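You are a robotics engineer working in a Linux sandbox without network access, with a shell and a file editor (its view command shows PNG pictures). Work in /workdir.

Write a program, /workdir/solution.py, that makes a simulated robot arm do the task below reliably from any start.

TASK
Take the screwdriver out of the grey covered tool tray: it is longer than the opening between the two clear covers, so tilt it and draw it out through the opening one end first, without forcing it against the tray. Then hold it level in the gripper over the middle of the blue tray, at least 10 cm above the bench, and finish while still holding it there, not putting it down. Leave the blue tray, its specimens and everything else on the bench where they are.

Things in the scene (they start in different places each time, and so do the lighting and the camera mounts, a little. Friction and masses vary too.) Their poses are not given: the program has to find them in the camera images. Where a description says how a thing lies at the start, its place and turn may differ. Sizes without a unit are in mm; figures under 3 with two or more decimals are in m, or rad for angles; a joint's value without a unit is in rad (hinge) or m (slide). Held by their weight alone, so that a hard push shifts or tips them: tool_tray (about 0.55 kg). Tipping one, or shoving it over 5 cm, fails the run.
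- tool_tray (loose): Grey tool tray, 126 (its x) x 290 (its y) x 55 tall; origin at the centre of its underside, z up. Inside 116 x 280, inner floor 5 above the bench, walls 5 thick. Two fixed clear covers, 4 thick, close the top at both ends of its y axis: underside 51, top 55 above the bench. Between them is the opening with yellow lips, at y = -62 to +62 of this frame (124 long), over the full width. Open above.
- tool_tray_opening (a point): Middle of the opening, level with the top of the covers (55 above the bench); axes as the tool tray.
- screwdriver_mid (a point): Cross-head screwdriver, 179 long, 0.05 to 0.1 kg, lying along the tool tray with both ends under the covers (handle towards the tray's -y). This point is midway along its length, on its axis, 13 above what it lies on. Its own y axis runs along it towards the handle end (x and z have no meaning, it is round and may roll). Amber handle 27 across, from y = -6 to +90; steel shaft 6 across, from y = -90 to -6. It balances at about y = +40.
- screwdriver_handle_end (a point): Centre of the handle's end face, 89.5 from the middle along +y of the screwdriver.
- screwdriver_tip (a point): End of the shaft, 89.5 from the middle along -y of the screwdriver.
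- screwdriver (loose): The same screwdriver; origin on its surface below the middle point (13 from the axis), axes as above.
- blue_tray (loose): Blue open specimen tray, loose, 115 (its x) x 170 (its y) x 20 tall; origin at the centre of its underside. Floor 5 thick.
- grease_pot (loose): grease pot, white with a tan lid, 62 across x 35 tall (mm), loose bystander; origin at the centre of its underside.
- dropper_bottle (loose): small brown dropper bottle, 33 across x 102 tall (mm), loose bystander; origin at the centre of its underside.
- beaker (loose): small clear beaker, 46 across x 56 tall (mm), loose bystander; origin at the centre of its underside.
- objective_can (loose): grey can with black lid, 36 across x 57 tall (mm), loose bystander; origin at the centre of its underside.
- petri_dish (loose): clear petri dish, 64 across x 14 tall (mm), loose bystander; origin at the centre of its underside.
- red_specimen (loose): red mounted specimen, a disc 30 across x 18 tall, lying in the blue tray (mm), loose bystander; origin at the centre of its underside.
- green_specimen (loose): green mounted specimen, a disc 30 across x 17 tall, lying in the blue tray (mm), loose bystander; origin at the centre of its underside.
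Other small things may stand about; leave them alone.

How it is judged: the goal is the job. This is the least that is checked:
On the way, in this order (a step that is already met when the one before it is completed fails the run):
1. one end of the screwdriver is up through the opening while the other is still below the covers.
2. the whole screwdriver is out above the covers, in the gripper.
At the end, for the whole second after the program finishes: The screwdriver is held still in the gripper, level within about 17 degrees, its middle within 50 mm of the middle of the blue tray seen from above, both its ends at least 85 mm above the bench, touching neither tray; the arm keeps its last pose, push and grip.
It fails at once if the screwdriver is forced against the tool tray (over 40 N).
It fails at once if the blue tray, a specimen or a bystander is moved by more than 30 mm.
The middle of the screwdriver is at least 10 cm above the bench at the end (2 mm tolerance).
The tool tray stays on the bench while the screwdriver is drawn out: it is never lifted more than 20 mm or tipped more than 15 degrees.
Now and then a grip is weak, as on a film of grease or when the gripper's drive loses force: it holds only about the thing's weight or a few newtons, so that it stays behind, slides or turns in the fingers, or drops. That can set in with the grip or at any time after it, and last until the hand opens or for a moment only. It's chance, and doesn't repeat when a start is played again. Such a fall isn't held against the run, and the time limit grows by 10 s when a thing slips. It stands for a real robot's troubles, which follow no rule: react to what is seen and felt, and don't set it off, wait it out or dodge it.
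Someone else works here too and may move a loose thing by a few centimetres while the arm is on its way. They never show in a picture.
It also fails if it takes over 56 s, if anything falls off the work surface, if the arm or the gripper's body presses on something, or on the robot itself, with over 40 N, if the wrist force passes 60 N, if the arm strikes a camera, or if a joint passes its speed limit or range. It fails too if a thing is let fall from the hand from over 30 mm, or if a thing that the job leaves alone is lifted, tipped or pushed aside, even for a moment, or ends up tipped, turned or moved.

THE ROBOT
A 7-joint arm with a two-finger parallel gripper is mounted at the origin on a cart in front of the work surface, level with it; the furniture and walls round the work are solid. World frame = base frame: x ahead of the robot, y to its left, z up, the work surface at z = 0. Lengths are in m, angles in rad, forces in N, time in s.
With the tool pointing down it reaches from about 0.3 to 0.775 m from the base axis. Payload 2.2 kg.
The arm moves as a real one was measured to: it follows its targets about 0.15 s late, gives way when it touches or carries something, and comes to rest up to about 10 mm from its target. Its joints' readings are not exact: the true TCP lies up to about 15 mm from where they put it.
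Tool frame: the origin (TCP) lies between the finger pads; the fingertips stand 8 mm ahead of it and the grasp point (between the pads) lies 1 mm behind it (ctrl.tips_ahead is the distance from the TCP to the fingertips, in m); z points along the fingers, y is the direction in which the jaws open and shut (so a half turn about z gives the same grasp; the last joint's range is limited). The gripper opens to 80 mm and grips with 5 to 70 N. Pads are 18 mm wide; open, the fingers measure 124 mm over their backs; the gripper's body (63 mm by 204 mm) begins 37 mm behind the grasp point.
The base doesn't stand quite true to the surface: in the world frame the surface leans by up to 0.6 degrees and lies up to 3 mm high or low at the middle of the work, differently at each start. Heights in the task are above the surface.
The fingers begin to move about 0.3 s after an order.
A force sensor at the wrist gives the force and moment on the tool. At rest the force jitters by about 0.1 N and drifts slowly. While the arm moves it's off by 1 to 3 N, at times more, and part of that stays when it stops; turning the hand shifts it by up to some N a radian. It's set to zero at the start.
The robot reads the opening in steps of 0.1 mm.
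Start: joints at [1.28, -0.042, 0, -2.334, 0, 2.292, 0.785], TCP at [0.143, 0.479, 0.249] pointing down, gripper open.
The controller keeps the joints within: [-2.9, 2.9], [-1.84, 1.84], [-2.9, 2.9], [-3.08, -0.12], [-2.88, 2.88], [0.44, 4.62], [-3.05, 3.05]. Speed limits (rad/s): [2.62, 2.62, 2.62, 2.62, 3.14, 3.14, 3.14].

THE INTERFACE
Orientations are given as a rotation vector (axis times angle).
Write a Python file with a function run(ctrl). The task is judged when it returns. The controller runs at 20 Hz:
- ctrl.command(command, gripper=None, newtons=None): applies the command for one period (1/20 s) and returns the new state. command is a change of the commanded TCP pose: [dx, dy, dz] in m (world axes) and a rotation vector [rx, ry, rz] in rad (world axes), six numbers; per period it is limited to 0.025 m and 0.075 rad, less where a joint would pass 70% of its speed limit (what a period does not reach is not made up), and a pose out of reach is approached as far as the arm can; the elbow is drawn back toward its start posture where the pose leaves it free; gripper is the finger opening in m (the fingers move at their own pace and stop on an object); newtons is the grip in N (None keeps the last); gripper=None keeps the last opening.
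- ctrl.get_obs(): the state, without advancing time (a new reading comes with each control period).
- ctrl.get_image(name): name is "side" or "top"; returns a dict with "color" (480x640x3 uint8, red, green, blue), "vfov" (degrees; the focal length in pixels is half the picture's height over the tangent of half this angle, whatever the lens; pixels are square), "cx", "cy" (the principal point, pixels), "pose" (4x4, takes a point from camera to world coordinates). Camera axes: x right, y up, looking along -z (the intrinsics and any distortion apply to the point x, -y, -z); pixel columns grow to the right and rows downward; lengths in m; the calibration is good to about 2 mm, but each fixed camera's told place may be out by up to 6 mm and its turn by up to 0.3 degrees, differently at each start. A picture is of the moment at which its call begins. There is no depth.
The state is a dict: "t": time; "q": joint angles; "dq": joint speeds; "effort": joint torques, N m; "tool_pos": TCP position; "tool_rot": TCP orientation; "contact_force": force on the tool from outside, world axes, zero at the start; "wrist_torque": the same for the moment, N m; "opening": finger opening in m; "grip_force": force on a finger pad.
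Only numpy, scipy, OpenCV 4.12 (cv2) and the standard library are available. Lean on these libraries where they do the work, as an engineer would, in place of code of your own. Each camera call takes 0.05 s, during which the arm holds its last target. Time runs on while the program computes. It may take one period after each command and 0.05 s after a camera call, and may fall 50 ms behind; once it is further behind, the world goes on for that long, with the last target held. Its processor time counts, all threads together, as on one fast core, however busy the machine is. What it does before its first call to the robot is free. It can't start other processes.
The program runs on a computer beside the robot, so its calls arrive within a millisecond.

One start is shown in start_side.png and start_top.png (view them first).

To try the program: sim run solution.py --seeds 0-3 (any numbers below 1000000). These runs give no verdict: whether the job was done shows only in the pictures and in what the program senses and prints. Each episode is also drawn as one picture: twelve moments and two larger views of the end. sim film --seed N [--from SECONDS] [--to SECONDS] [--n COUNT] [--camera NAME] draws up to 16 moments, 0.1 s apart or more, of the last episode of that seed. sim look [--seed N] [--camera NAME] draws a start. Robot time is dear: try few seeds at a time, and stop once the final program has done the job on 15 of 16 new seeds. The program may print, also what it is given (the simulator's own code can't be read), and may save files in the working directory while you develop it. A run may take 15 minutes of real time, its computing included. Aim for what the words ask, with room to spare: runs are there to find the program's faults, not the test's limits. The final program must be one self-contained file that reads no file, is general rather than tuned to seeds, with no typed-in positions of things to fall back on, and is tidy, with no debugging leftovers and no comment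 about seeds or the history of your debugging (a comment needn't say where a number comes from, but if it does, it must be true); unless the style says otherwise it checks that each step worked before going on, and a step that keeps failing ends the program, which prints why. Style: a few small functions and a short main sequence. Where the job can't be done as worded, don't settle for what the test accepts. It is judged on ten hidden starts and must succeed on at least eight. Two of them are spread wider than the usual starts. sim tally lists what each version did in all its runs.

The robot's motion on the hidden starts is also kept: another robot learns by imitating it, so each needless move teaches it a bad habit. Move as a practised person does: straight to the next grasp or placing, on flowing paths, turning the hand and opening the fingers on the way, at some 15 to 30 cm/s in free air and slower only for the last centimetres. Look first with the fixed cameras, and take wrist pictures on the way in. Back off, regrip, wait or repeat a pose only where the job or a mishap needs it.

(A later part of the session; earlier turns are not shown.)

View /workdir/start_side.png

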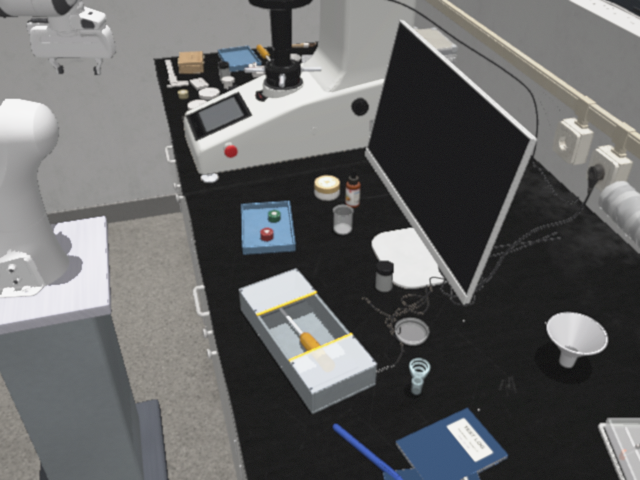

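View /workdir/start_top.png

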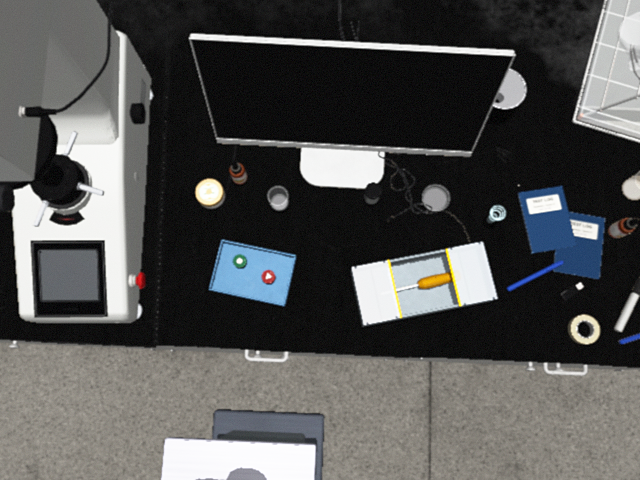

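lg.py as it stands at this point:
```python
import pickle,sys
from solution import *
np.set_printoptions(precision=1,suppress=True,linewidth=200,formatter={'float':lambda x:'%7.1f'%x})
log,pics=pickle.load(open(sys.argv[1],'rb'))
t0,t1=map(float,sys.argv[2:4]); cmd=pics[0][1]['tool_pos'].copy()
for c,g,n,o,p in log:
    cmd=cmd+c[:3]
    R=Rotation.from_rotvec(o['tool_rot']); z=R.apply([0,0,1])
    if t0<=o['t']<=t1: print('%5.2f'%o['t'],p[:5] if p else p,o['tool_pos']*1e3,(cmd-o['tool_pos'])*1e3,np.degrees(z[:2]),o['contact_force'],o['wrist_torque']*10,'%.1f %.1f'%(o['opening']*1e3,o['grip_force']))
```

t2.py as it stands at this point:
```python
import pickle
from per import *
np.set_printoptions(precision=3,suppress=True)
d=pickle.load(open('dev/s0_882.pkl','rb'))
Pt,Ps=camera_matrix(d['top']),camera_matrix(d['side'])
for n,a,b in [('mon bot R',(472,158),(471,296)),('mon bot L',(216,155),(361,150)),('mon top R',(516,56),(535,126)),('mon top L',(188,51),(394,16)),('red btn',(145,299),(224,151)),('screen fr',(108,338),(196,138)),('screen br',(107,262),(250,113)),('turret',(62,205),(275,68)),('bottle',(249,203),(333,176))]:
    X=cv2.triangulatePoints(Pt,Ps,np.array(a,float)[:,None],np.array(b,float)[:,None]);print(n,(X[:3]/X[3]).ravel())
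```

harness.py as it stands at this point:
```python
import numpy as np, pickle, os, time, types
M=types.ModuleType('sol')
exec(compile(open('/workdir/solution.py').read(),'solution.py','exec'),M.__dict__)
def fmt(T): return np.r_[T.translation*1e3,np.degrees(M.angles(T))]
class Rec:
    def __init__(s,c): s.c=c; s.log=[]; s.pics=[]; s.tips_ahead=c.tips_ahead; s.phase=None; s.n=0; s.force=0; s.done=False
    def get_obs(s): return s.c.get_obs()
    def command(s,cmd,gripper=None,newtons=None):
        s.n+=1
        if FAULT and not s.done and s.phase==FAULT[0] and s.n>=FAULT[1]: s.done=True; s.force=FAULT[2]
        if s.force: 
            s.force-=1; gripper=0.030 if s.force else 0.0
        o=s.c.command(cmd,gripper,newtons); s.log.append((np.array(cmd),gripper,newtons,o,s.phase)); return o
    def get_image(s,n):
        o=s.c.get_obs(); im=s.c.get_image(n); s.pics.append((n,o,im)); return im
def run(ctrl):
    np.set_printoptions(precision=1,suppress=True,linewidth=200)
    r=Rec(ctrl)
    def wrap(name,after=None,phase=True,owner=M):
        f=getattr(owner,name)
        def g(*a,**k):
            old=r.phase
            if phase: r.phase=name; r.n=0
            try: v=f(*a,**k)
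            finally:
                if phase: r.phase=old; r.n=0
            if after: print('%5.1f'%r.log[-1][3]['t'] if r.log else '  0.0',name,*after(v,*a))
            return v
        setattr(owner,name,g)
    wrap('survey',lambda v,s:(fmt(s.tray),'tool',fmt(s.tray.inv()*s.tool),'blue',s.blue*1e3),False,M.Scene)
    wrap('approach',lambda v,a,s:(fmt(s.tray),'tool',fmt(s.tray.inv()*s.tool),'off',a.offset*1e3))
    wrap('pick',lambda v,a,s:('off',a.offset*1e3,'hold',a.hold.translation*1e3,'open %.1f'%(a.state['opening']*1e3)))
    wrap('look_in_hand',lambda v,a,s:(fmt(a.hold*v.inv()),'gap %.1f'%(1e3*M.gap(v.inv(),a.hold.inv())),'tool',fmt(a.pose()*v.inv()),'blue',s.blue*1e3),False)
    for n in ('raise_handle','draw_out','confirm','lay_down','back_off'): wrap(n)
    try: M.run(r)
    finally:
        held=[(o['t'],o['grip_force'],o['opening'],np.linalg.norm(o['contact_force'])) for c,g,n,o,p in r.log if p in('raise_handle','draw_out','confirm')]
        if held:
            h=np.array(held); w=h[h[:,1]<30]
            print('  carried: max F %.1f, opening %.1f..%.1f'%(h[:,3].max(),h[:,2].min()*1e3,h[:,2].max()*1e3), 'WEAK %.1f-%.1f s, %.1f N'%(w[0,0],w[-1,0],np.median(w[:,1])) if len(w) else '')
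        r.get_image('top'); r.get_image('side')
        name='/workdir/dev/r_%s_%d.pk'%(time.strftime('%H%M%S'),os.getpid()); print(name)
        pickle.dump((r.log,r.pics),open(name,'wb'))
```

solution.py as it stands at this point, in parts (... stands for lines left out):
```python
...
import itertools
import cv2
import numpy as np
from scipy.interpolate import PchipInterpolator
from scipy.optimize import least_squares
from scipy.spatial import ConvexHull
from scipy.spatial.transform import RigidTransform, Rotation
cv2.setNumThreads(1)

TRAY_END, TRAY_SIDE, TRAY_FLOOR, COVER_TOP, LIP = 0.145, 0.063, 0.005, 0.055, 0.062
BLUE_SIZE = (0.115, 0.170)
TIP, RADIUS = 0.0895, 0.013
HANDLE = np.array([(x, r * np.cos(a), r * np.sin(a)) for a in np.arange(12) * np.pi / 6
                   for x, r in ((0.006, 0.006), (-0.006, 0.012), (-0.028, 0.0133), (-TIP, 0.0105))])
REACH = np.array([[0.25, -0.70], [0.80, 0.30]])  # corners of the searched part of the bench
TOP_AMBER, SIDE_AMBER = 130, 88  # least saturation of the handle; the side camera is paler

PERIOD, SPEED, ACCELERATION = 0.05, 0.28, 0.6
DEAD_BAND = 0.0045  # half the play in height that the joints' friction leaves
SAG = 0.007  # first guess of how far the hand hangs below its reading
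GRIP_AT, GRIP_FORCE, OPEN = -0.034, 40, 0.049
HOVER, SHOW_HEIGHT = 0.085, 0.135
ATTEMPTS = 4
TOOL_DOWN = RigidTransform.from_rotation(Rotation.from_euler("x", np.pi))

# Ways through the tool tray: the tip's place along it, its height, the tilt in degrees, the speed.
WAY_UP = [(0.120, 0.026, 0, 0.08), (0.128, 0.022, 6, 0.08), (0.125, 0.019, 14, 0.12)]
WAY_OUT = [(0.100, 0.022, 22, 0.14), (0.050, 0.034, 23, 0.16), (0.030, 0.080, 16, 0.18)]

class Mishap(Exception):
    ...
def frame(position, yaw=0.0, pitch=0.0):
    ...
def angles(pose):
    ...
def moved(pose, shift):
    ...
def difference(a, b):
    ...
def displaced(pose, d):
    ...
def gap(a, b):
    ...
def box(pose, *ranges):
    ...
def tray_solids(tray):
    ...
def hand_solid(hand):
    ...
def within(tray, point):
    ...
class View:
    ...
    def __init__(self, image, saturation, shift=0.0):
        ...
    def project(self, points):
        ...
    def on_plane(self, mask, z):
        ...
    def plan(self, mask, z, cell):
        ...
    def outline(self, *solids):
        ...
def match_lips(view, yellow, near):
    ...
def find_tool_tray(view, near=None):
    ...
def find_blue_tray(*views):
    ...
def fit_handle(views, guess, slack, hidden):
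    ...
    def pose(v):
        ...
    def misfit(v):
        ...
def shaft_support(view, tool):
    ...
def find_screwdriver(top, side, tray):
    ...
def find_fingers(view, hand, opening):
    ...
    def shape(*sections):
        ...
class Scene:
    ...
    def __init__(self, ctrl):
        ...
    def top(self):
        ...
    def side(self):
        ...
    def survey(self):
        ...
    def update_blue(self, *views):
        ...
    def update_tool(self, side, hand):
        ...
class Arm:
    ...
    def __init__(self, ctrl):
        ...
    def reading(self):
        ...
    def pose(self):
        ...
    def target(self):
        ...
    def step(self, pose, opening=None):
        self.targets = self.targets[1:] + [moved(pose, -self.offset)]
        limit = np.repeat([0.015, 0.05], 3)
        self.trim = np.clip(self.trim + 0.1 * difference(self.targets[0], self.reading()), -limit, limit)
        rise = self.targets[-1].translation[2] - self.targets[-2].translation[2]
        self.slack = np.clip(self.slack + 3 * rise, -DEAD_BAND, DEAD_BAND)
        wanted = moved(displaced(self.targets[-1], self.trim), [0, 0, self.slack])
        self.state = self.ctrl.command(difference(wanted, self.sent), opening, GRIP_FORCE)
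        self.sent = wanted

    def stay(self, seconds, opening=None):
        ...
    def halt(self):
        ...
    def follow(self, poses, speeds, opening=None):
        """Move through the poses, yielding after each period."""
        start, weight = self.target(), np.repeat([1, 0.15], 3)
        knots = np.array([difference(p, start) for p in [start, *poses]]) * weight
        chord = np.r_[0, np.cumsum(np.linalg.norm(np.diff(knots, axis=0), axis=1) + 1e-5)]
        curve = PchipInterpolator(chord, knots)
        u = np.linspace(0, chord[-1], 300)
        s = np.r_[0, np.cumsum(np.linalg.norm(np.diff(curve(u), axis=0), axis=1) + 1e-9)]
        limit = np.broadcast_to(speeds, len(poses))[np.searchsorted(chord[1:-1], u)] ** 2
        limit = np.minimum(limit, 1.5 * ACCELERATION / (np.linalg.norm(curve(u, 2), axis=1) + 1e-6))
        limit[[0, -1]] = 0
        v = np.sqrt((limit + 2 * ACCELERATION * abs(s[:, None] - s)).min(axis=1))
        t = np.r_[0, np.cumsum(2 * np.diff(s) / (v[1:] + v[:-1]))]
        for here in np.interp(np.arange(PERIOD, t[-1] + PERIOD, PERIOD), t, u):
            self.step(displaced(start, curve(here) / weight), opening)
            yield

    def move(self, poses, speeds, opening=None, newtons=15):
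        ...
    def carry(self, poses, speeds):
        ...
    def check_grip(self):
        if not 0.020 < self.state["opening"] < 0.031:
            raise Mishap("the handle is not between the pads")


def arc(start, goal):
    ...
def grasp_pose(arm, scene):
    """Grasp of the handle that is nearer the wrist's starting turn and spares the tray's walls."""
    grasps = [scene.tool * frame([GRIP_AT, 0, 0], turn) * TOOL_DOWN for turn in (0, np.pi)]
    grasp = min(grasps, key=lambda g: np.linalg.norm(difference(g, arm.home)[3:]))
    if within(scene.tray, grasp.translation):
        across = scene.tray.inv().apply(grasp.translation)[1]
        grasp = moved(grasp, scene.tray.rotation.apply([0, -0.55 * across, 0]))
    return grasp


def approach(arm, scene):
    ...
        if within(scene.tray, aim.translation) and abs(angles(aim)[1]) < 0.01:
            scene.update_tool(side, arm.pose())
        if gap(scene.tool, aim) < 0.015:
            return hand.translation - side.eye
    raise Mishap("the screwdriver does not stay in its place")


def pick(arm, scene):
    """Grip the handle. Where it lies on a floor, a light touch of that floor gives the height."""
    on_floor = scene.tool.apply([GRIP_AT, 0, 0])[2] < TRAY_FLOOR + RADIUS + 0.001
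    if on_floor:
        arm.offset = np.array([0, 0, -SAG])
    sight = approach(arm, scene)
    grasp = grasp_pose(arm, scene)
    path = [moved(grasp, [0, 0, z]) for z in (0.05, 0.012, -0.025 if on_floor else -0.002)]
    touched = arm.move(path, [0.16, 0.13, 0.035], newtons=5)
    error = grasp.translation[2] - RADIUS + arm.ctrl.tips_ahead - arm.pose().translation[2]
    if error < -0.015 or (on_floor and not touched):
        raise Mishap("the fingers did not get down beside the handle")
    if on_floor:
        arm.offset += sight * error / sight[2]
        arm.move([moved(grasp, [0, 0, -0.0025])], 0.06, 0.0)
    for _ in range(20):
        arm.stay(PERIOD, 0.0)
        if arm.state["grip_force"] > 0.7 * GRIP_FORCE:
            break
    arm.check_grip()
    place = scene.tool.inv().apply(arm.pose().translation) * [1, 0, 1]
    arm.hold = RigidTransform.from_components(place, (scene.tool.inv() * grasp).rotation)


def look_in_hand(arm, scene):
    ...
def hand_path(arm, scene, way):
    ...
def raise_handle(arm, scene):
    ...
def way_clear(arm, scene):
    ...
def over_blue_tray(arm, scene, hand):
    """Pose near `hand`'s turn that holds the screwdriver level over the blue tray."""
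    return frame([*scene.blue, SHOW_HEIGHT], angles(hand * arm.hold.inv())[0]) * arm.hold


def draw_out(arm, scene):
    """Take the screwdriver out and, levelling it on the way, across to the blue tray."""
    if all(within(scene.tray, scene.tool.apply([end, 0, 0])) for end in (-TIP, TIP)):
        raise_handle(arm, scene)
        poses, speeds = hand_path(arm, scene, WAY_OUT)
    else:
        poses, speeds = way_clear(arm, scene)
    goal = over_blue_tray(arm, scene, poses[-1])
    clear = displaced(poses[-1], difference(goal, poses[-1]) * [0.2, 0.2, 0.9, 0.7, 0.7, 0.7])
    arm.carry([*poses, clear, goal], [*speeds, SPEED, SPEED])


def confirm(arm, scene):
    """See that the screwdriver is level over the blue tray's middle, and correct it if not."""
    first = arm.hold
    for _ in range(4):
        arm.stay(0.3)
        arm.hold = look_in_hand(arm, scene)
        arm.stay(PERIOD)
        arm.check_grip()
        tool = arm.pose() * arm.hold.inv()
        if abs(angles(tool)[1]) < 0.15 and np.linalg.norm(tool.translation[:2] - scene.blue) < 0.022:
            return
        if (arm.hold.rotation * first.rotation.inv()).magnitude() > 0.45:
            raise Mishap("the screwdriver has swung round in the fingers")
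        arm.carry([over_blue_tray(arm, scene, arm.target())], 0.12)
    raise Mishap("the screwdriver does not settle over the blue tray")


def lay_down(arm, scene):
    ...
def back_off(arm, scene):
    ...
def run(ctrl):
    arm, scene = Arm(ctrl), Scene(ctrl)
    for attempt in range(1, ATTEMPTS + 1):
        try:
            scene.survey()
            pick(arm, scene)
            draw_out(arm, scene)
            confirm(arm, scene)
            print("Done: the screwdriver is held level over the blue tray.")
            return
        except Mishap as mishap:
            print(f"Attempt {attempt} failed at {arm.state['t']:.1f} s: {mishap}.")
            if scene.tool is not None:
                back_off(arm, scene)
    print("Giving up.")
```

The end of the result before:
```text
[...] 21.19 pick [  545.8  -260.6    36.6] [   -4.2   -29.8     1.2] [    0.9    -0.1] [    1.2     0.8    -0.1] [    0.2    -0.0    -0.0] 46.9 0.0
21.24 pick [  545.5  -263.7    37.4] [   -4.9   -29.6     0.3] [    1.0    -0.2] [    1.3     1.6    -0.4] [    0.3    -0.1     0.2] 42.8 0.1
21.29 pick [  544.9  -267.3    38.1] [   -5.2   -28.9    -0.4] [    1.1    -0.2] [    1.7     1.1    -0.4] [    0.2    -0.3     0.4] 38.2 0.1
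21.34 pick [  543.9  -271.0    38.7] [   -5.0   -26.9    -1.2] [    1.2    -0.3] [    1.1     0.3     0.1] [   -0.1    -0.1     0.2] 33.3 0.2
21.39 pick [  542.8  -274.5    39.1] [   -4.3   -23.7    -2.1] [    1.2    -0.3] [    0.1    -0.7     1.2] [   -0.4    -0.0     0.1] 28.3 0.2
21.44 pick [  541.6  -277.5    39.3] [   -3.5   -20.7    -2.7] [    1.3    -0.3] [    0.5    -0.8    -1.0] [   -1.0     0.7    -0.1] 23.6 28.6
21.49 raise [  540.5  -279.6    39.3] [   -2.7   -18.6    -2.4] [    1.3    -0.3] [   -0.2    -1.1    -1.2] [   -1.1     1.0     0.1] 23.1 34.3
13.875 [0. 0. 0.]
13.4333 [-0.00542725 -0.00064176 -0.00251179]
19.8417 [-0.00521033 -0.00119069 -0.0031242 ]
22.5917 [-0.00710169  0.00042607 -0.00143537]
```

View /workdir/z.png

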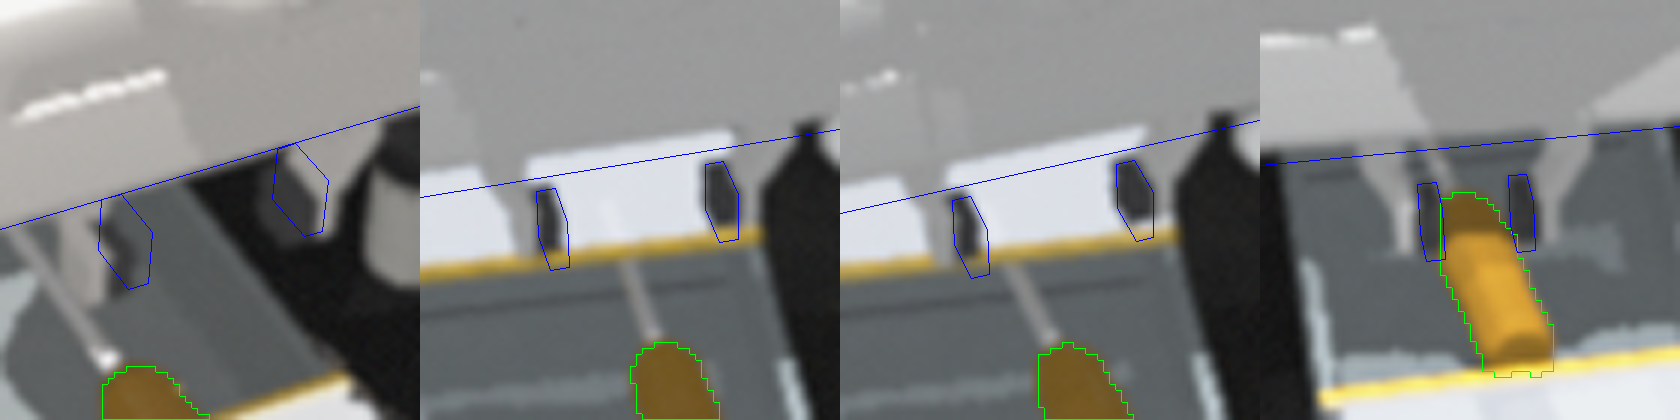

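```bash
cd /workdir; python3 - <<'E'
s=open('solution.py').read()
def rep(a,b):
    global s
    assert s.count(a)==1,(a,s.count(a)); s=s.replace(a,b)
rep('''        self.state = self.ctrl.command(difference(wanted, self.sent), opening, GRIP_FORCE)
        self.sent = wanted
''','''        change = difference(wanted, self.sent)
        change /= max(1, np.linalg.norm(change[:3]) / 0.02, np.linalg.norm(change[3:]) / 0.06)
        self.state = self.ctrl.command(change, opening, GRIP_FORCE)
        self.sent = displaced(self.sent, change)
''')
rep("np.repeat([0.015, 0.05], 3)","np.repeat([0.025, 0.08], 3)")
rep("0.020 < self.state","0.0245 < self.state")
rep('''        across = scene.tray.inv().apply(grasp.translation)[1]
        grasp = moved(grasp, scene.tray.rotation.apply([0, -0.55 * across, 0]))
''','''        along, across, z = scene.tray.inv().apply(grasp.translation)
        place = [np.clip(along, -0.042, 0.042), np.clip(0.45 * across, -0.016, 0.016), z]
        grasp = moved(grasp, scene.tray.apply(place) - grasp.translation)
''')
rep('''def pick(arm, scene):''','''def against_wall(scene):
    """Whether the handle has rolled so near a wall of the tool tray that no finger fits beside it."""
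    grip = scene.tool.apply([GRIP_AT, 0, 0])
    return within(scene.tray, grip) and abs(scene.tray.inv().apply(grip)[1]) > 0.019


def sweep_to_middle(arm, scene):
    """Hook a fingertip over the handle and roll it away from the wall."""
    approach(arm, scene)
    along, across, _ = scene.tray.inv().apply(scene.tool.apply([GRIP_AT, 0, 0]))
    hook = RigidTransform.from_components(scene.tray.apply([along, np.copysign(0.016, across), 0.028]),
                                          arm.target().rotation)
    arm.move([moved(hook, [0, 0, z]) for z in (0.05, 0.02, 0)], [0.12, 0.12, 0.03], newtons=4)
    inward = scene.tray.rotation.apply([0, -np.copysign(0.024, across), 0])
    arm.move([moved(arm.target(), inward - [0, 0, 0.004])], 0.035)


def pick(arm, scene):''')
rep('''            scene.survey()
            pick''','''            scene.survey()
            if against_wall(scene):
                sweep_to_middle(arm, scene)
                raise Mishap("the handle had to be rolled away from a wall first")
            pick''')
rep("ATTEMPTS = 4","ATTEMPTS = 5")
open('solution.py','w').write(s)
E
cat > js.py <<'E'
import pickle,glob,numpy as np,sys
np.set_printoptions(precision=2,suppress=True,linewidth=200)
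for f in sys.argv[1:]:
    log,_=pickle.load(open(f,'rb'))
    dq=np.array([l[3]['dq'] for l in log])/[2.62,2.62,2.62,2.62,3.14,3.14,3.14];q=np.array([l[3]['q'] for l in log])
    i,j=np.unravel_index(abs(dq).argmax(),dq.shape);print(f,abs(dq).max(0),log[i][4],round(log[i][3]['t'],1),q.min(0),q.max(0))
E
python3 js.py dev/r_075[67]*.pk
cat > t12.py <<'E'
import pickle
from solution import *
d=pickle.load(open('dev/s0_882.pkl','rb'));Pt,Ps=View(d['top'],1).matrix,View(d['side'],1).matrix
v=View(d['top'],1)
for px,z in (((146,341),.04),((141,250),.14),((141,170),.18),((133,130),.19),((103,212),.25),((55,135),.42)):
    m=np.zeros((480,640),bool);m[px[1],px[0]]=1;print(px,v.on_plane(m,z).round(3))
cv2.imwrite('z.png',np.hstack([cv2.resize(d['top']['color'][40:360,:200,::-1],None,fx=3,fy=3),cv2.resize(d['side']['color'][:320,140:440,::-1],None,fx=3,fy=3)]))
E
python3 t12.py
```

View /workdir/z.png

```text
dev/r_075633_1781.pk [0.4  0.24 0.37 0.19 0.28 0.23 0.32] raise_handle 7.0 [-0.4  -0.29 -0.75 -2.62 -0.33  2.29 -1.5 ] [ 1.28  0.54  0.   -1.89  0.35  2.89  0.79]
dev/r_075634_1782.pk [0.33 0.3  0.24 0.48 0.43 0.17 0.49] draw_out 7.8 [-0.53 -0.28 -0.59 -2.62 -0.45  2.11 -1.27] [ 1.28  0.83  0.   -1.31  0.31  2.8   0.79]
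dev/r_075634_1783.pk [0.3  0.27 0.27 0.33 0.45 0.16 0.58] draw_out 7.6 [-0.41 -0.26 -0.55 -2.67 -0.56  2.28 -1.5 ] [ 1.28  0.62  0.   -1.7   0.32  2.94  0.79]
dev/r_075636_1784.pk [0.27 0.23 0.23 0.28 0.19 0.25 0.3 ] approach 3.0 [-0.44 -0.33 -0.62 -2.64 -0.25  2.29 -1.63] [ 1.28  0.77  0.11 -1.77  0.29  2.82  0.79]
dev/r_075748_1919.pk [0.27 0.28 0.22 0.33 0.17 0.27 0.31] approach 13.5 [-0.55 -0.45 -0.62 -2.72 -0.21  2.22 -1.72] [ 1.28  0.8   0.12 -1.58  0.29  2.82  0.79]
dev/r_075751_1914.pk [0.26 0.29 0.23 0.28 0.19 0.19 0.27] approach 12.8 [-0.54 -0.45 -0.62 -2.71 -0.32  2.27 -1.39] [ 1.28  0.81  0.07 -1.68  0.3   2.63  0.79]
dev/r_075752_1911.pk [0.33 0.29 0.21 0.33 0.37 0.23 0.5 ] draw_out 15.6 [-0.6  -0.41 -0.56 -2.69 -0.44  2.24 -1.34] [ 1.28  0.71  0.12 -1.55  0.3   2.82  0.79]
(146, 341) [[0.393 0.225 0.04 ]]
(141, 250) [[0.568 0.217 0.14 ]]
(141, 170) [[0.724 0.214 0.18 ]]
(133, 130) [[0.805 0.232 0.19 ]]
(103, 212) [[0.618 0.258 0.25 ]]
(55, 135) [[0.701 0.282 0.42 ]]
```

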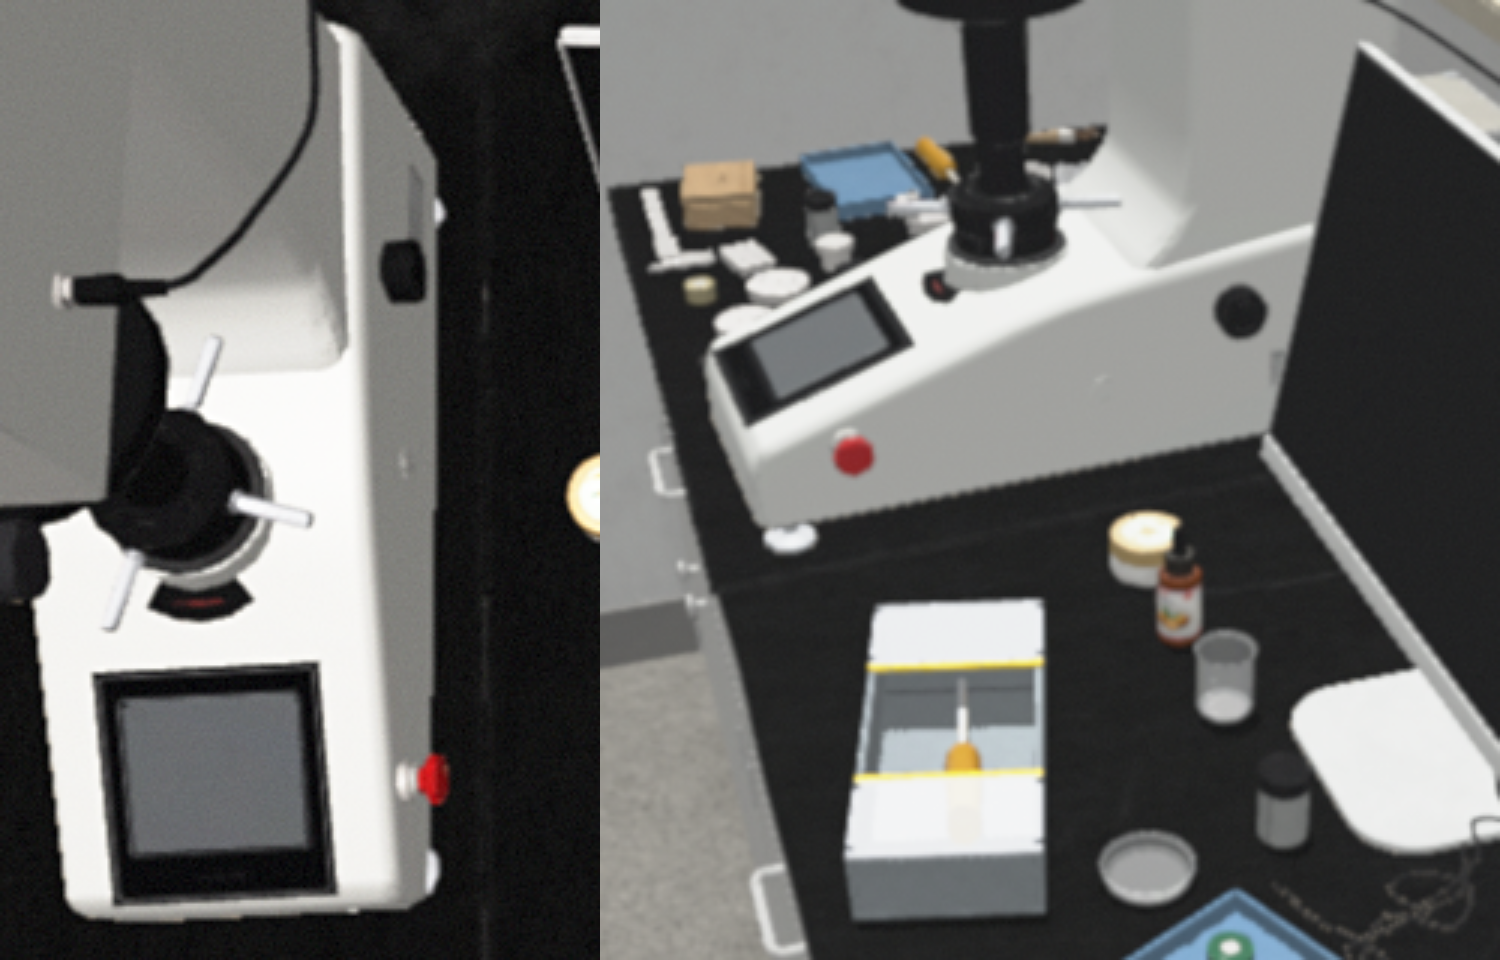

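```bash
cd /workdir; python3 - <<'E'
s=open('solution.py').read()
def rep(a,b):
    global s
    assert s.count(a)==1,(a,s.count(a)); s=s.replace(a,b)
rep("[0.80, 0.30]])  # corners of the searched part of the bench","[0.80, 0.24]])  # corners of the bench's free working area")
rep("np.repeat([1, 0.15], 3)","np.repeat([1, 0.22], 3)")
rep('''    """Pose near `hand`'s turn that holds the screwdriver level over the blue tray."""
    return frame([*scene.blue, SHOW_HEIGHT], angles(hand * arm.hold.inv())[0]) * arm.hold
''','''    """Pose with `hand`'s heading that holds the screwdriver level over the blue tray's middle.

    At the very edge of the working area it gives way a little, to keep the tip inside it.
    """
    tool = frame([*scene.blue, SHOW_HEIGHT], angles(hand * arm.hold.inv())[0])
    beyond = tool.apply([TIP, 0, 0])[1] + 0.022 - REACH[1, 1]
    return moved(tool, [0, -np.clip(beyond, 0, 0.025), 0]) * arm.hold
''')
rep('''        tool = arm.pose() * arm.hold.inv()
        if abs(angles(tool)[1]) < 0.15 and np.linalg.norm(tool.translation[:2] - scene.blue) < 0.022:
''','''        goal = over_blue_tray(arm, scene, arm.target())
        tool, wanted = arm.pose() * arm.hold.inv(), goal * arm.hold.inv()
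        if abs(angles(tool)[1]) < 0.15 and np.linalg.norm(difference(tool, wanted)[:3]) < 0.02:
''')
rep("arm.carry([over_blue_tray(arm, scene, arm.target())], 0.12)","arm.carry([goal], 0.12)")
rep("[*speeds, SPEED, SPEED]","[*speeds, 0.22, SPEED]")
open('solution.py','w').write(s)
E
sed -i "s/for n in ('raise_handle',/for n in ('sweep_to_middle','raise_handle',/" harness.py
cat > inj.sh <<'E'
for a in "$@"; do IFS=: read i ph n <<< "$a"; (echo "FAULT=('$ph',$n,6)"; cat harness.py) > hf$i.py; (echo $a; sim run hf$i.py --seeds $i | grep -v -e '1 run' -e printed) > o$i.txt & done; wait
for a in "$@"; do cat o${a%%:*}.txt; done
E
bash inj.sh 13:draw_out:7 15:draw_out:10 16:draw_out:26 17:draw_out:38
```

```text
13:draw_out:7
seed 13: ran (31.29 s, 0.54 s of it while the program computed)
  peaks (forces smoothed over 0.04 s; joint_speed as a share of its limit): {'wrist_N': 12.16, 'joint_speed': 0.29}
      0.0 survey [ 529.4 -272.5    0.    82.2   -0. ] tool [-4.2 -5.9 18.  -2.3 -0. ] blue [638.4 130.2]
      4.1 approach [ 529.4 -272.5    0.    82.2   -0. ] tool [-4.2 -5.9 18.  -2.3 -0. ] off [ 0.9  2.7 -3.6]
      6.1 pick off [ 1.9  7.  -7.3] hold [-36.6   0.   -0.2] open 26.2
      7.5 look_in_hand [ 1.5  0.   0.9 -0.6 -0.7] gap 2.0 tool [ 534.  -230.8   40.4   81.5   12.5] blue [638.4 130.2]
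    Attempt 1 failed at 8.5 s: the handle is not between the pads.
     12.0 survey [ 530.3 -272.9    0.    82.4   -0. ] tool [21.9  9.8 43.1  3.5  6.2] blue [638.4 130.2]
     14.2 approach [ 530.3 -272.9    0.    82.4   -0. ] tool [21.9  9.8 43.1  3.5  6.2] off [ 3.   5.5 -8.8]
     16.0 pick off [ 3.   5.5 -8.8] hold [-33.8   0.   -1.4] open 26.2
    Attempt 2 failed at 16.5 s: the screwdriver is caught.
     20.8 survey [ 530.9 -273.3    0.    82.5   -0. ] tool [32.   1.3 18.  -1.  -0. ] blue [638.4 130.2]
     23.1 approach [ 530.9 -273.3    0.    82.5   -0. ] tool [32.   1.3 18.  -1.  -0. ] off [ 1.1  0.9 -5.6]
     25.2 pick off [ 1.5  2.7 -7.1] hold [-35.7   0.   -0.1] open 26.2
     26.2 look_in_hand [-1.4  0.  -0.6 -0.6 -1.9] gap 4.1 tool [ 533.3 -233.5   40.7   82.6   10.6] blue [638.4 130.2]
     29.8 look_in_hand [-1.1  0.4 -0.5 -0.4 -1.7] gap 3.5 tool [640.2 124.8 133.8  81.3  -2.4] blue [638.4 130.2]
    Done: the screwdriver is held level over the blue tray.
      carried: max F 12.4, opening 23.8..30.0 WEAK 8.2-25.5 s, 0.0 N
    /workdir/dev/r_080034_2105.pk
seed 13 drawn, picture: /workdir/pics/film_35_13.png
15:draw_out:10
seed 15: ran (19.43 s, 0.33 s of it while the program computed)
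  peaks (forces smoothed over 0.04 s; joint_speed as a share of its limit): {'wrist_N': 10.21, 'joint_speed': 0.47}
      0.0 survey [477.8 -93.7   0.   75.4  -0. ] tool [ 3.9 -5.5 18.   0.5 -0. ] blue [ 594.6 -353.6]
      3.4 approach [477.8 -93.7   0.   75.4  -0. ] tool [ 3.9 -5.5 18.   0.5 -0. ] off [-5.5  3.8 -2.8]
      5.5 pick off [-5.4  4.8 -3.5] hold [-32.3   0.   -3.2] open 26.2
      6.7 look_in_hand [-1.  -1.  -0.5 -0.9 -0.3] gap 1.6 tool [486.3 -54.9  40.   74.6  12.4] blue [ 594.6 -353.6]
    Attempt 1 failed at 7.9 s: the handle is not between the pads.
     10.1 survey [478.7 -93.9   0.   75.6  -0. ] tool [27.1 -2.5 18.  -2.  -0. ] blue [ 594.6 -353.6]
     12.0 approach [478.7 -93.9   0.   75.6  -0. ] tool [27.1 -2.5 18.  -2.  -0. ] off [-6.7  3.1 -4. ]
     14.1 pick off [-6.8  2.7 -3.7] hold [-33.1   0.   -0.9] open 26.2
     15.2 look_in_hand [-1.4 -0.5 -0.7 -1.1 -0.7] gap 2.7 tool [485.4 -54.4  40.3  74.8  12.1] blue [ 594.6 -353.6]
     17.9 look_in_hand [ 0.2 -0.4  0.1 -1.   0.1] gap 1.3 tool [ 602.8 -353.3  131.1   74.6   -1.1] blue [ 594.6 -353.6]
    Done: the screwdriver is held level over the blue tray.
      carried: max F 3.4, opening 23.8..30.0 WEAK 7.6-7.9 s, 0.0 N
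    /workdir/dev/r_080030_2112.pk
seed 15 drawn, picture: /workdir/pics/film_38_15.png
16:draw_out:26
seed 16: ran (28.89 s, 0.49 s of it while the program computed)
  peaks (forces smoothed over 0.04 s; joint_speed as a share of its limit): {'wrist_N': 8.67, 'joint_speed': 0.35}
      0.0 survey [ 571.5 -311.2    0.    85.    -0. ] tool [-6.9 -2.7 18.  -1.7 -0. ] blue [494.1  14.2]
      4.3 approach [ 571.5 -311.2    0.    85.    -0. ] tool [-6.9 -2.7 18.  -1.7 -0. ] off [-3.4 -1.6 -9.8]
      6.3 pick off [ -2.7   0.5 -11.7] hold [-34.    0.   -0.1] open 26.2
      7.7 look_in_hand [ 0.9  0.3  0.5 -0.6  0.8] gap 2.5 tool [ 574.2 -270.    40.4   84.3   14.3] blue [494.1  14.2]
    Attempt 1 failed at 9.6 s: the handle is not between the pads.
     12.0 survey [ 572.1 -311.7    0.    85.1   -0. ] tool [ 35.4  22.1  47.8 -15.  -19.5] blue [494.1  14.2]
     14.5 approach [ 572.1 -311.7    0.    85.1   -0. ] tool [ 35.4  22.1  47.8 -15.  -19.5] off [ -2.7   0.5 -11.7]
    Attempt 2 failed at 16.6 s: the handle had to be rolled away from a wall first.
     20.1 survey [ 572.5 -311.8    0.    85.2   -0. ] tool [ 12.9 -18.7  42.5 -24.7 -16.4] blue [494.1  14.2]
     22.7 approach [ 572.5 -311.8    0.    85.2   -0. ] tool [ 12.9 -18.7  42.5 -24.7 -16.4] off [ -5.7  -0.9 -14.3]
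     24.5 pick off [ -5.7  -0.9 -14.3] hold [-35.    0.   -0.5] open 26.2
     27.4 look_in_hand [-1.2  1.5 -0.3 -0.5 -1.8] gap 4.2 tool [487.5   9.3 137.2  59.8  -1.2] blue [494.1  14.2]
    Done: the screwdriver is held level over the blue tray.
      carried: max F 3.3, opening 23.8..30.0 WEAK 9.3-9.6 s, 0.0 N
    /workdir/dev/r_080031_2113.pk
seed 16 drawn, picture: /workdir/pics/film_37_16.png
17:draw_out:38
seed 17: ran (41.82 s, 1.12 s of it while the program computed)
  peaks (forces smoothed over 0.04 s; joint_speed as a share of its limit): {'wrist_N': 18.07, 'joint_speed': 0.52}
      0.0 survey [443.4 -64.    0.   85.7  -0. ] tool [-5.1  6.6 18.  -1.7 -0. ] blue [ 554.6 -394.8]
      3.3 approach [443.4 -64.    0.   85.7  -0. ] tool [-5.1  6.6 18.  -1.7 -0. ] off [-9.5  2.4 -5.4]
      5.3 pick off [-9.2  4.6 -6.9] hold [-32.6   0.   -2.2] open 26.2
      6.7 look_in_hand [ 0.4 -0.3  0.3 -0.2 -5.7] gap 8.7 tool [446.6 -22.9  40.1  85.7   6.9] blue [ 554.6 -394.8]
    Attempt 1 failed at 9.2 s: the handle is not between the pads.
     11.9 survey [ 434.  -190.6    0.    85.8   -0. ] tool [-181.3 -111.5   13.    11.6   -0. ] blue [ 554.6 -394.8]
     14.4 approach [ 434.  -190.6    0.    85.8   -0. ] tool [-181.3 -111.5   13.    11.6   -0. ] off [-6.8  5.5 -3.7]
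    Attempt 2 failed at 15.4 s: the fingers did not get down beside the handle.
     19.0 survey [ 434.  -190.6    0.    85.8   -0. ] tool [-183.6 -112.9   13.    12.5   -0. ] blue [ 554.6 -394.8]
     21.7 approach [ 434.  -190.6    0.    85.8   -0. ] tool [-183.6 -112.9   13.    12.5   -0. ] off [-6.5  5.2 -3.9]
    Attempt 3 failed at 22.5 s: the fingers did not get down beside the handle.
     26.1 survey [ 434.  -190.6    0.    85.8   -0. ] tool [-184.2 -113.4   13.    13.1   -0. ] blue [ 554.6 -394.8]
     28.9 approach [ 434.  -190.6    0.    85.8   -0. ] tool [-184.2 -113.4   13.    13.1   -0. ] off [-6.6  5.9 -3.2]
    Attempt 4 failed at 29.7 s: the fingers did not get down beside the handle.
     33.3 survey [ 434.  -190.6    0.    85.8   -0. ] tool [-185.7 -114.3   13.    14.1   -0. ] blue [ 554.6 -394.8]
     35.9 approach [ 434.  -190.6    0.    85.8   -0. ] tool [-185.7 -114.3   13.    14.1   -0. ] off [-6.7  5.5 -3.7]
    Attempt 5 failed at 36.8 s: the fingers did not get down beside the handle.
    Giving up.
      carried: max F 4.3, opening 23.8..30.0 WEAK 8.9-9.2 s, 0.0 N
    /workdir/dev/r_080048_2104.pk
seed 17 drawn, picture: /workdir/pics/film_36_17.png
```

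```bash
cd /workdir; cat > sv.py <<'E'
import pickle,sys
from solution import *
rows=[]
for a in sys.argv[1:]:
    f,t=a.split('@');log,pics=pickle.load(open(f,'rb'))
    class C:
        def __init__(s,t): s.t=t
        def get_image(s,n): return min([p for p in pics if p[0]==n],key=lambda p:abs(p[1]['t']-s.t))[2]
    sc=Scene(C(0));sc.survey();sc.ctrl=C(float(t));sc.survey()
    r=[]
    for v in (sc.top(),sc.side()):
        W=100;k=2.4;u,w=v.project(sc.tool.translation).astype(int)
        c=cv2.resize(np.pad(v.rgb,((W,W),(W,W),(0,0)))[w:w+2*W,u:u+2*W,::-1],None,fx=k,fy=k,interpolation=cv2.INTER_CUBIC)
        tr=lambda p:((v.project(p)-[u-W,w-W]+.5)*k).astype(np.int32)
        for P in [sc.tool.apply(HANDLE)]+tray_solids(sc.tray)[:2]: cv2.polylines(c,[cv2.convexHull(tr(P))],True,(255,0,0))
        cv2.circle(c,tuple(tr(sc.tool.apply([TIP,0,0]))),3,(0,0,255));r.append(c)
    rows.append(np.hstack(r))
while len(rows)%2: rows.append(rows[0]*0)
cv2.imwrite('z.png',np.vstack([np.hstack(rows[i:i+2]) for i in range(0,len(rows),2)]))
E
python3 sv.py dev/r_080034_2105.pk@12 dev/r_080031_2113.pk@12 dev/r_080031_2113.pk@20.1 dev/r_080048_2104.pk@11.9;  python3 lg.py dev/r_080034_2105.pk 15.4 16.6 | cut -c1-200; python3 lg.py dev/r_080048_2104.pk 5.2 6.7;  python3 lg.py dev/r_080048_2104.pk 15.1 15.5
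```

View /workdir/z.png

```text
15.44 pick [  522.1  -289.4    60.1] [    6.1    -3.6    -7.6] [   -0.1    -6.1] [    0.1     0.3     0.2] [    0.9    -0.1     0.1] 49.0 0.0
15.49 pick [  522.0  -289.3    58.8] [    6.3    -3.7    -6.6] [   -0.1    -6.1] [    0.1     0.3    -0.3] [    1.0     0.2     0.2] 49.0 0.0
15.54 pick [  521.9  -289.3    57.3] [    6.4    -3.8    -5.5] [   -0.2    -6.0] [   -0.1     0.2    -0.3] [    1.0     0.0    -0.0] 49.0 0.0
15.59 pick [  522.0  -289.3    56.1] [    6.4    -3.8    -4.6] [   -0.2    -6.0] [    0.1     0.0    -0.1] [    1.2     0.1     0.0] 49.0 0.0
15.64 pick [  522.1  -289.3    55.2] [    6.3    -3.8    -4.0] [   -0.2    -6.0] [    0.0    -0.4    -0.7] [    1.0     0.0    -0.0] 49.0 0.0
15.69 pick [  522.3  -289.4    54.6] [    6.1    -3.8    -3.5] [   -0.2    -6.0] [    0.8    -0.3    -0.2] [    1.1     0.2    -0.0] 49.0 0.0
15.74 pick [  522.6  -289.4    54.3] [    5.8    -3.7    -3.3] [   -0.2    -6.0] [    0.3    -0.0    -0.3] [    1.0     0.0     0.1] 49.0 0.0
15.79 pick [  522.8  -289.5    54.2] [    5.5    -3.7    -3.3] [   -0.2    -6.0] [    0.5     0.2    -0.1] [    1.1     0.1     0.1] 46.9 0.0
15.84 pick [  523.0  -289.5    54.2] [    5.3    -3.7    -3.4] [   -0.2    -6.0] [    0.2     0.2    -0.0] [    1.1    -0.0     0.2] 42.8 0.0
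15.89 pick [  523.2  -289.5    54.2] [    5.1    -3.7    -3.4] [   -0.2    -6.0] [    0.4     0.1    -0.1] [    1.0     0.1     0.1] 38.2 0.0
15.94 pick [  523.2  -289.5    54.2] [    4.9    -3.7    -3.5] [   -0.2    -6.0] [    0.2     0.1    -0.1] [    1.0     0.0     0.0] 33.3 0.0
15.99 pick [  523.2  -289.5    54.2] [    4.8    -3.7    -3.6] [   -0.2    -6.0] [    0.1     0.4     0.2] [    1.2     0.5     0.0] 28.3 0.1
16.04 pick [  523.3  -289.5    54.2] [    4.7    -3.8    -3.6] [   -0.1    -6.0] [    0.4     0.1     0.4] [    1.0    -0.1     0.3] 26.2 40.0
16.09 raise [  523.3  -289.4    54.2] [    4.6    -3.9    -0.6] [   -0.1    -6.0] [    0.4     0.0     0.1] [    1.0     0.0     0.2] 26.2 40.0
16.14 raise [  523.3  -289.4    54.2] [    4.5    -3.9     7.9] [   -0.1    -6.0] [    0.4     0.1    -0.2] [    1.3     0.3     0.4] 26.2 40.0
16.19 raise [  523.6  -289.6    54.4] [    4.1    -3.7     9.8] [   -0.1    -6.0] [   -0.2     0.3    -1.5] [    1.5     0.8     0.1] 26.2 40.0
16.24 raise [  524.8  -290.1    55.3] [    3.1    -2.9     1.6] [    0.0    -6.0] [   -0.7    -0.2    -1.7] [    1.4     0.6     0.0] 26.2 40.0
16.29 raise [  526.4  -290.9    56.7] [    1.6    -1.5    -6.1] [    0.2    -6.1] [   -0.1    -0.0    -0.6] [    1.0    -0.4     0.0] 26.2 40.0
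16.34 raise [  527.1  -291.3    57.3] [    0.9    -0.4    -9.3] [    0.3    -6.2] [    0.9    -0.3     0.1] [    0.6    -0.9     0.2] 26.2 40.0
16.39 raise [  526.9  -290.9    56.6] [    1.0     0.0   -11.1] [    0.3    -6.0] [    0.3     0.4     0.1] [    1.0    -0.2     0.0] 26.2 40.0
16.44 raise [  526.2  -290.3    54.6] [    1.7     0.2   -11.8] [    0.2    -5.7] [    0.6     0.8     0.6] [    0.8     0.1     0.2] 26.2 40.0
16.49 raise [  526.0  -290.0    53.3] [    2.1     0.7   -13.2] [    0.3    -5.4] [   -2.0     2.3    10.0] [    1.6     5.3    -0.5] 26.2 40.0
16.54 raise [  526.3  -289.9    53.2] [    2.0     1.6   -16.0] [    0.5    -5.1] [   -2.2     1.7    12.1] [   -0.1     5.3     0.0] 26.2 40.0
16.59 back_ [  526.6  -289.8    53.2] [    2.7    -2.5     3.7] [    0.7    -4.7] [   -0.7     0.1    12.1] [   -2.5     3.1     0.6] 26.2 40.0
 5.22 pick [  454.5  -106.8    22.9] [    0.3    -1.2     2.0] [    1.1     0.6] [   -0.5     0.1     0.5] [   -0.4     0.9    -0.0] 33.3 0.1
 5.27 pick [  454.4  -106.8    22.8] [   -0.1    -1.1     1.9] [    1.1     0.6] [   -0.2     0.1     0.1] [   -0.7     0.2     0.1] 28.3 0.0
 5.32 pick [  454.4  -106.8    22.7] [   -0.4    -1.0     1.7] [    1.1     0.7] [   -0.5     0.5     2.1] [    0.2     1.4     0.1] 26.2 40.0
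 5.37 raise [  454.4  -106.8    22.7] [   -0.7    -0.9     2.2] [    1.0     0.7] [   -1.0     0.3     3.1] [    0.1     2.1     0.1] 26.2 40.0
 5.42 raise [  454.4  -106.8    22.7] [   -1.1    -0.8     4.2] [    1.0     0.7] [   -1.1     0.4     3.2] [    0.0     2.0     0.0] 26.2 40.0
 5.47 raise [  454.5  -106.8    22.7] [   -1.5    -0.6     6.3] [    1.0     0.6] [   -0.7     0.4     2.0] [   -0.1     1.4     0.0] 26.2 40.0
 5.52 raise [  454.6  -106.9    22.8] [   -1.9     2.3     7.4] [    1.0     0.6] [   -0.2     0.4    -0.2] [   -0.3     0.5     0.1] 26.2 40.0
 5.57 raise [  454.7  -106.8    22.9] [   -2.2     6.2     7.8] [    1.0     0.5] [   -0.5    -0.3    -0.7] [   -0.9     0.4    -0.0] 26.2 40.0
 5.62 raise [  455.0  -106.3    23.1] [   -2.7     9.6     8.1] [    0.9     0.4] [    0.0    -0.8    -0.8] [   -1.3     0.3    -0.1] 26.2 40.0
 5.67 raise [  455.4  -104.6    23.4] [   -3.4    11.8     8.3] [    0.9     0.4] [   -0.9    -0.6    -1.0] [   -1.2     0.1    -0.0] 26.2 40.0
 5.72 raise [  455.7  -101.8    23.8] [   -4.0    13.0     8.5] [    0.9     0.4] [   -0.3     0.3    -1.2] [   -1.1    -0.0    -0.1] 26.2 40.0
 5.77 raise [  455.9   -98.1    24.2] [   -4.4    13.4     8.8] [    0.9     0.5] [   -0.1     0.6    -1.7] [   -0.9     0.2    -0.1] 26.2 40.0
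 5.82 raise [  455.9   -93.9    24.7] [   -4.7    13.4     9.0] [    0.8     0.5] [   -0.6     0.0    -1.2] [   -0.7     0.3     0.0] 26.2 40.0
 5.87 raise [  455.8   -89.6    25.2] [   -4.9    13.2     9.2] [    0.8     0.5] [    0.2    -0.4    -0.5] [   -0.7     0.1    -0.0] 26.2 40.0
 5.92 raise [  455.7   -85.1    25.9] [   -5.0    12.7     9.5] [    0.8     0.5] [    0.5    -0.9    -0.4] [   -0.6     0.2     0.0] 26.2 40.0
 5.97 raise [  455.6   -80.7    26.6] [   -5.0    11.8    10.5] [    0.7     0.5] [    0.7     0.4     0.5] [   -0.4     0.2    -0.0] 26.2 40.0
 6.02 raise [  455.5   -76.2    27.5] [   -5.2     9.4    11.2] [    0.7     0.4] [    0.6     0.5    -0.2] [   -0.7     0.3     0.1] 26.2 40.0
 6.07 raise [  455.7   -71.6    28.5] [   -5.6     6.4    11.6] [    0.7     0.2] [   -0.6     0.5     0.4] [   -0.0     0.3    -0.0] 26.2 40.0
 6.12 raise [  455.9   -67.6    29.8] [   -6.1     3.5    11.7] [    0.7    -0.0] [   -0.7     0.5    -0.2] [    0.4    -0.0     0.1] 26.2 40.0
 6.17 raise [  456.1   -64.7    31.2] [   -6.5     1.4    11.7] [    0.7    -0.6] [   -0.0     0.2    -1.2] [    0.6     0.0     0.0] 26.2 40.0
 6.22 raise [  456.2   -62.8    32.8] [   -6.8    -0.0    11.5] [    0.6    -1.3] [    0.1     0.2    -0.6] [    0.5     0.1     0.1] 26.2 40.0
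 6.27 raise [  456.0   -61.7    34.3] [   -7.0    -1.0    11.5] [    0.6    -2.2] [    0.5    -0.1    -0.8] [    0.6    -0.1     0.0] 26.2 40.0
 6.32 raise [  455.6   -61.1    35.8] [   -6.9    -1.9    11.9] [    0.5    -3.1] [    0.3     0.2    -0.6] [    0.6     0.1     0.0] 26.2 40.0
 6.37 raise [  455.2   -60.7    37.2] [   -6.7    -2.5    12.9] [    0.4    -4.0] [    0.5     0.0    -1.2] [    1.0     0.1    -0.0] 26.2 40.0
 6.42 raise [  454.7   -60.6    38.8] [   -6.5    -2.8    13.9] [    0.2    -5.1] [    0.0    -0.9    -0.5] [    1.5     0.2     0.0] 26.2 40.0
 6.47 raise [  454.3   -60.8    40.5] [   -6.3    -2.8    14.7] [    0.0    -6.2] [    0.2    -0.3    -0.6] [    1.6     0.2     0.1] 26.2 40.0
 6.52 raise [  454.1   -61.1    42.5] [   -6.1    -2.8    14.9] [   -0.2    -7.5] [   -0.4    -0.7    -1.3] [    1.7    -0.0     0.0] 26.2 40.0
 6.57 raise [  453.9   -61.3    44.9] [   -6.1    -2.8    14.2] [   -0.4    -8.9] [    0.1     0.3    -1.2] [    2.0    -0.1     0.0] 26.2 40.0
 6.62 raise [  453.7   -61.1    47.3] [   -5.9    -3.1    12.8] [   -0.6   -10.2] [    0.1     0.6    -0.5] [    2.4    -0.2    -0.1] 26.2 40.0
 6.67 raise [  453.4   -60.7    49.7] [   -5.7    -3.7    10.9] [   -0.7   -11.4] [   -0.4    -0.3    -0.3] [    2.9    -0.2     0.0] 26.2 40.0
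15.13 pick [  540.7  -415.9    49.5] [    8.8    -7.7   -17.8] [   -0.5     0.6] [    0.4     0.3     0.1] [   -0.8     0.3    -0.0] 49.0 0.0
15.18 pick [  540.7  -416.0    42.2] [    9.0    -7.9   -13.9] [   -0.4     0.5] [   -1.1     0.0    -0.8] [   -0.8     0.1    -0.1] 49.0 0.0
15.23 pick [  541.1  -416.2    36.0] [    8.9    -7.9    -9.6] [   -0.2     0.5] [   -0.8     1.0    -0.2] [   -0.7     0.1     0.1] 49.0 0.0
15.28 pick [  542.1  -417.1    34.3] [    8.1    -7.3    -9.4] [   -0.1     0.4] [   -1.8     0.4     3.7] [    0.0     4.8     0.6] 49.0 1.4
15.33 pick [  543.1  -417.9    34.7] [    7.2    -6.7   -11.6] [    0.1     0.3] [   -0.1    -0.3     1.8] [   -0.7     0.6    -0.2] 49.0 0.4
15.38 pick [  543.5  -418.2    34.5] [    6.8    -6.4   -13.5] [    0.1     0.3] [   -1.8     1.3     7.5] [    2.1     6.6    -0.5] 49.0 3.7
15.43 back_ [  543.6  -418.5    34.4] [    7.0    -5.7     6.5] [    0.1     0.3] [   -2.5     2.1    10.7] [    4.0     9.4    -0.8] 49.0 5.3
15.48 back_ [  543.9  -418.7    34.7] [    6.7    -5.4     7.0] [    0.2     0.3] [   -1.9     1.3     5.1] [    1.5     6.6    -0.2] 49.0 2.8
```

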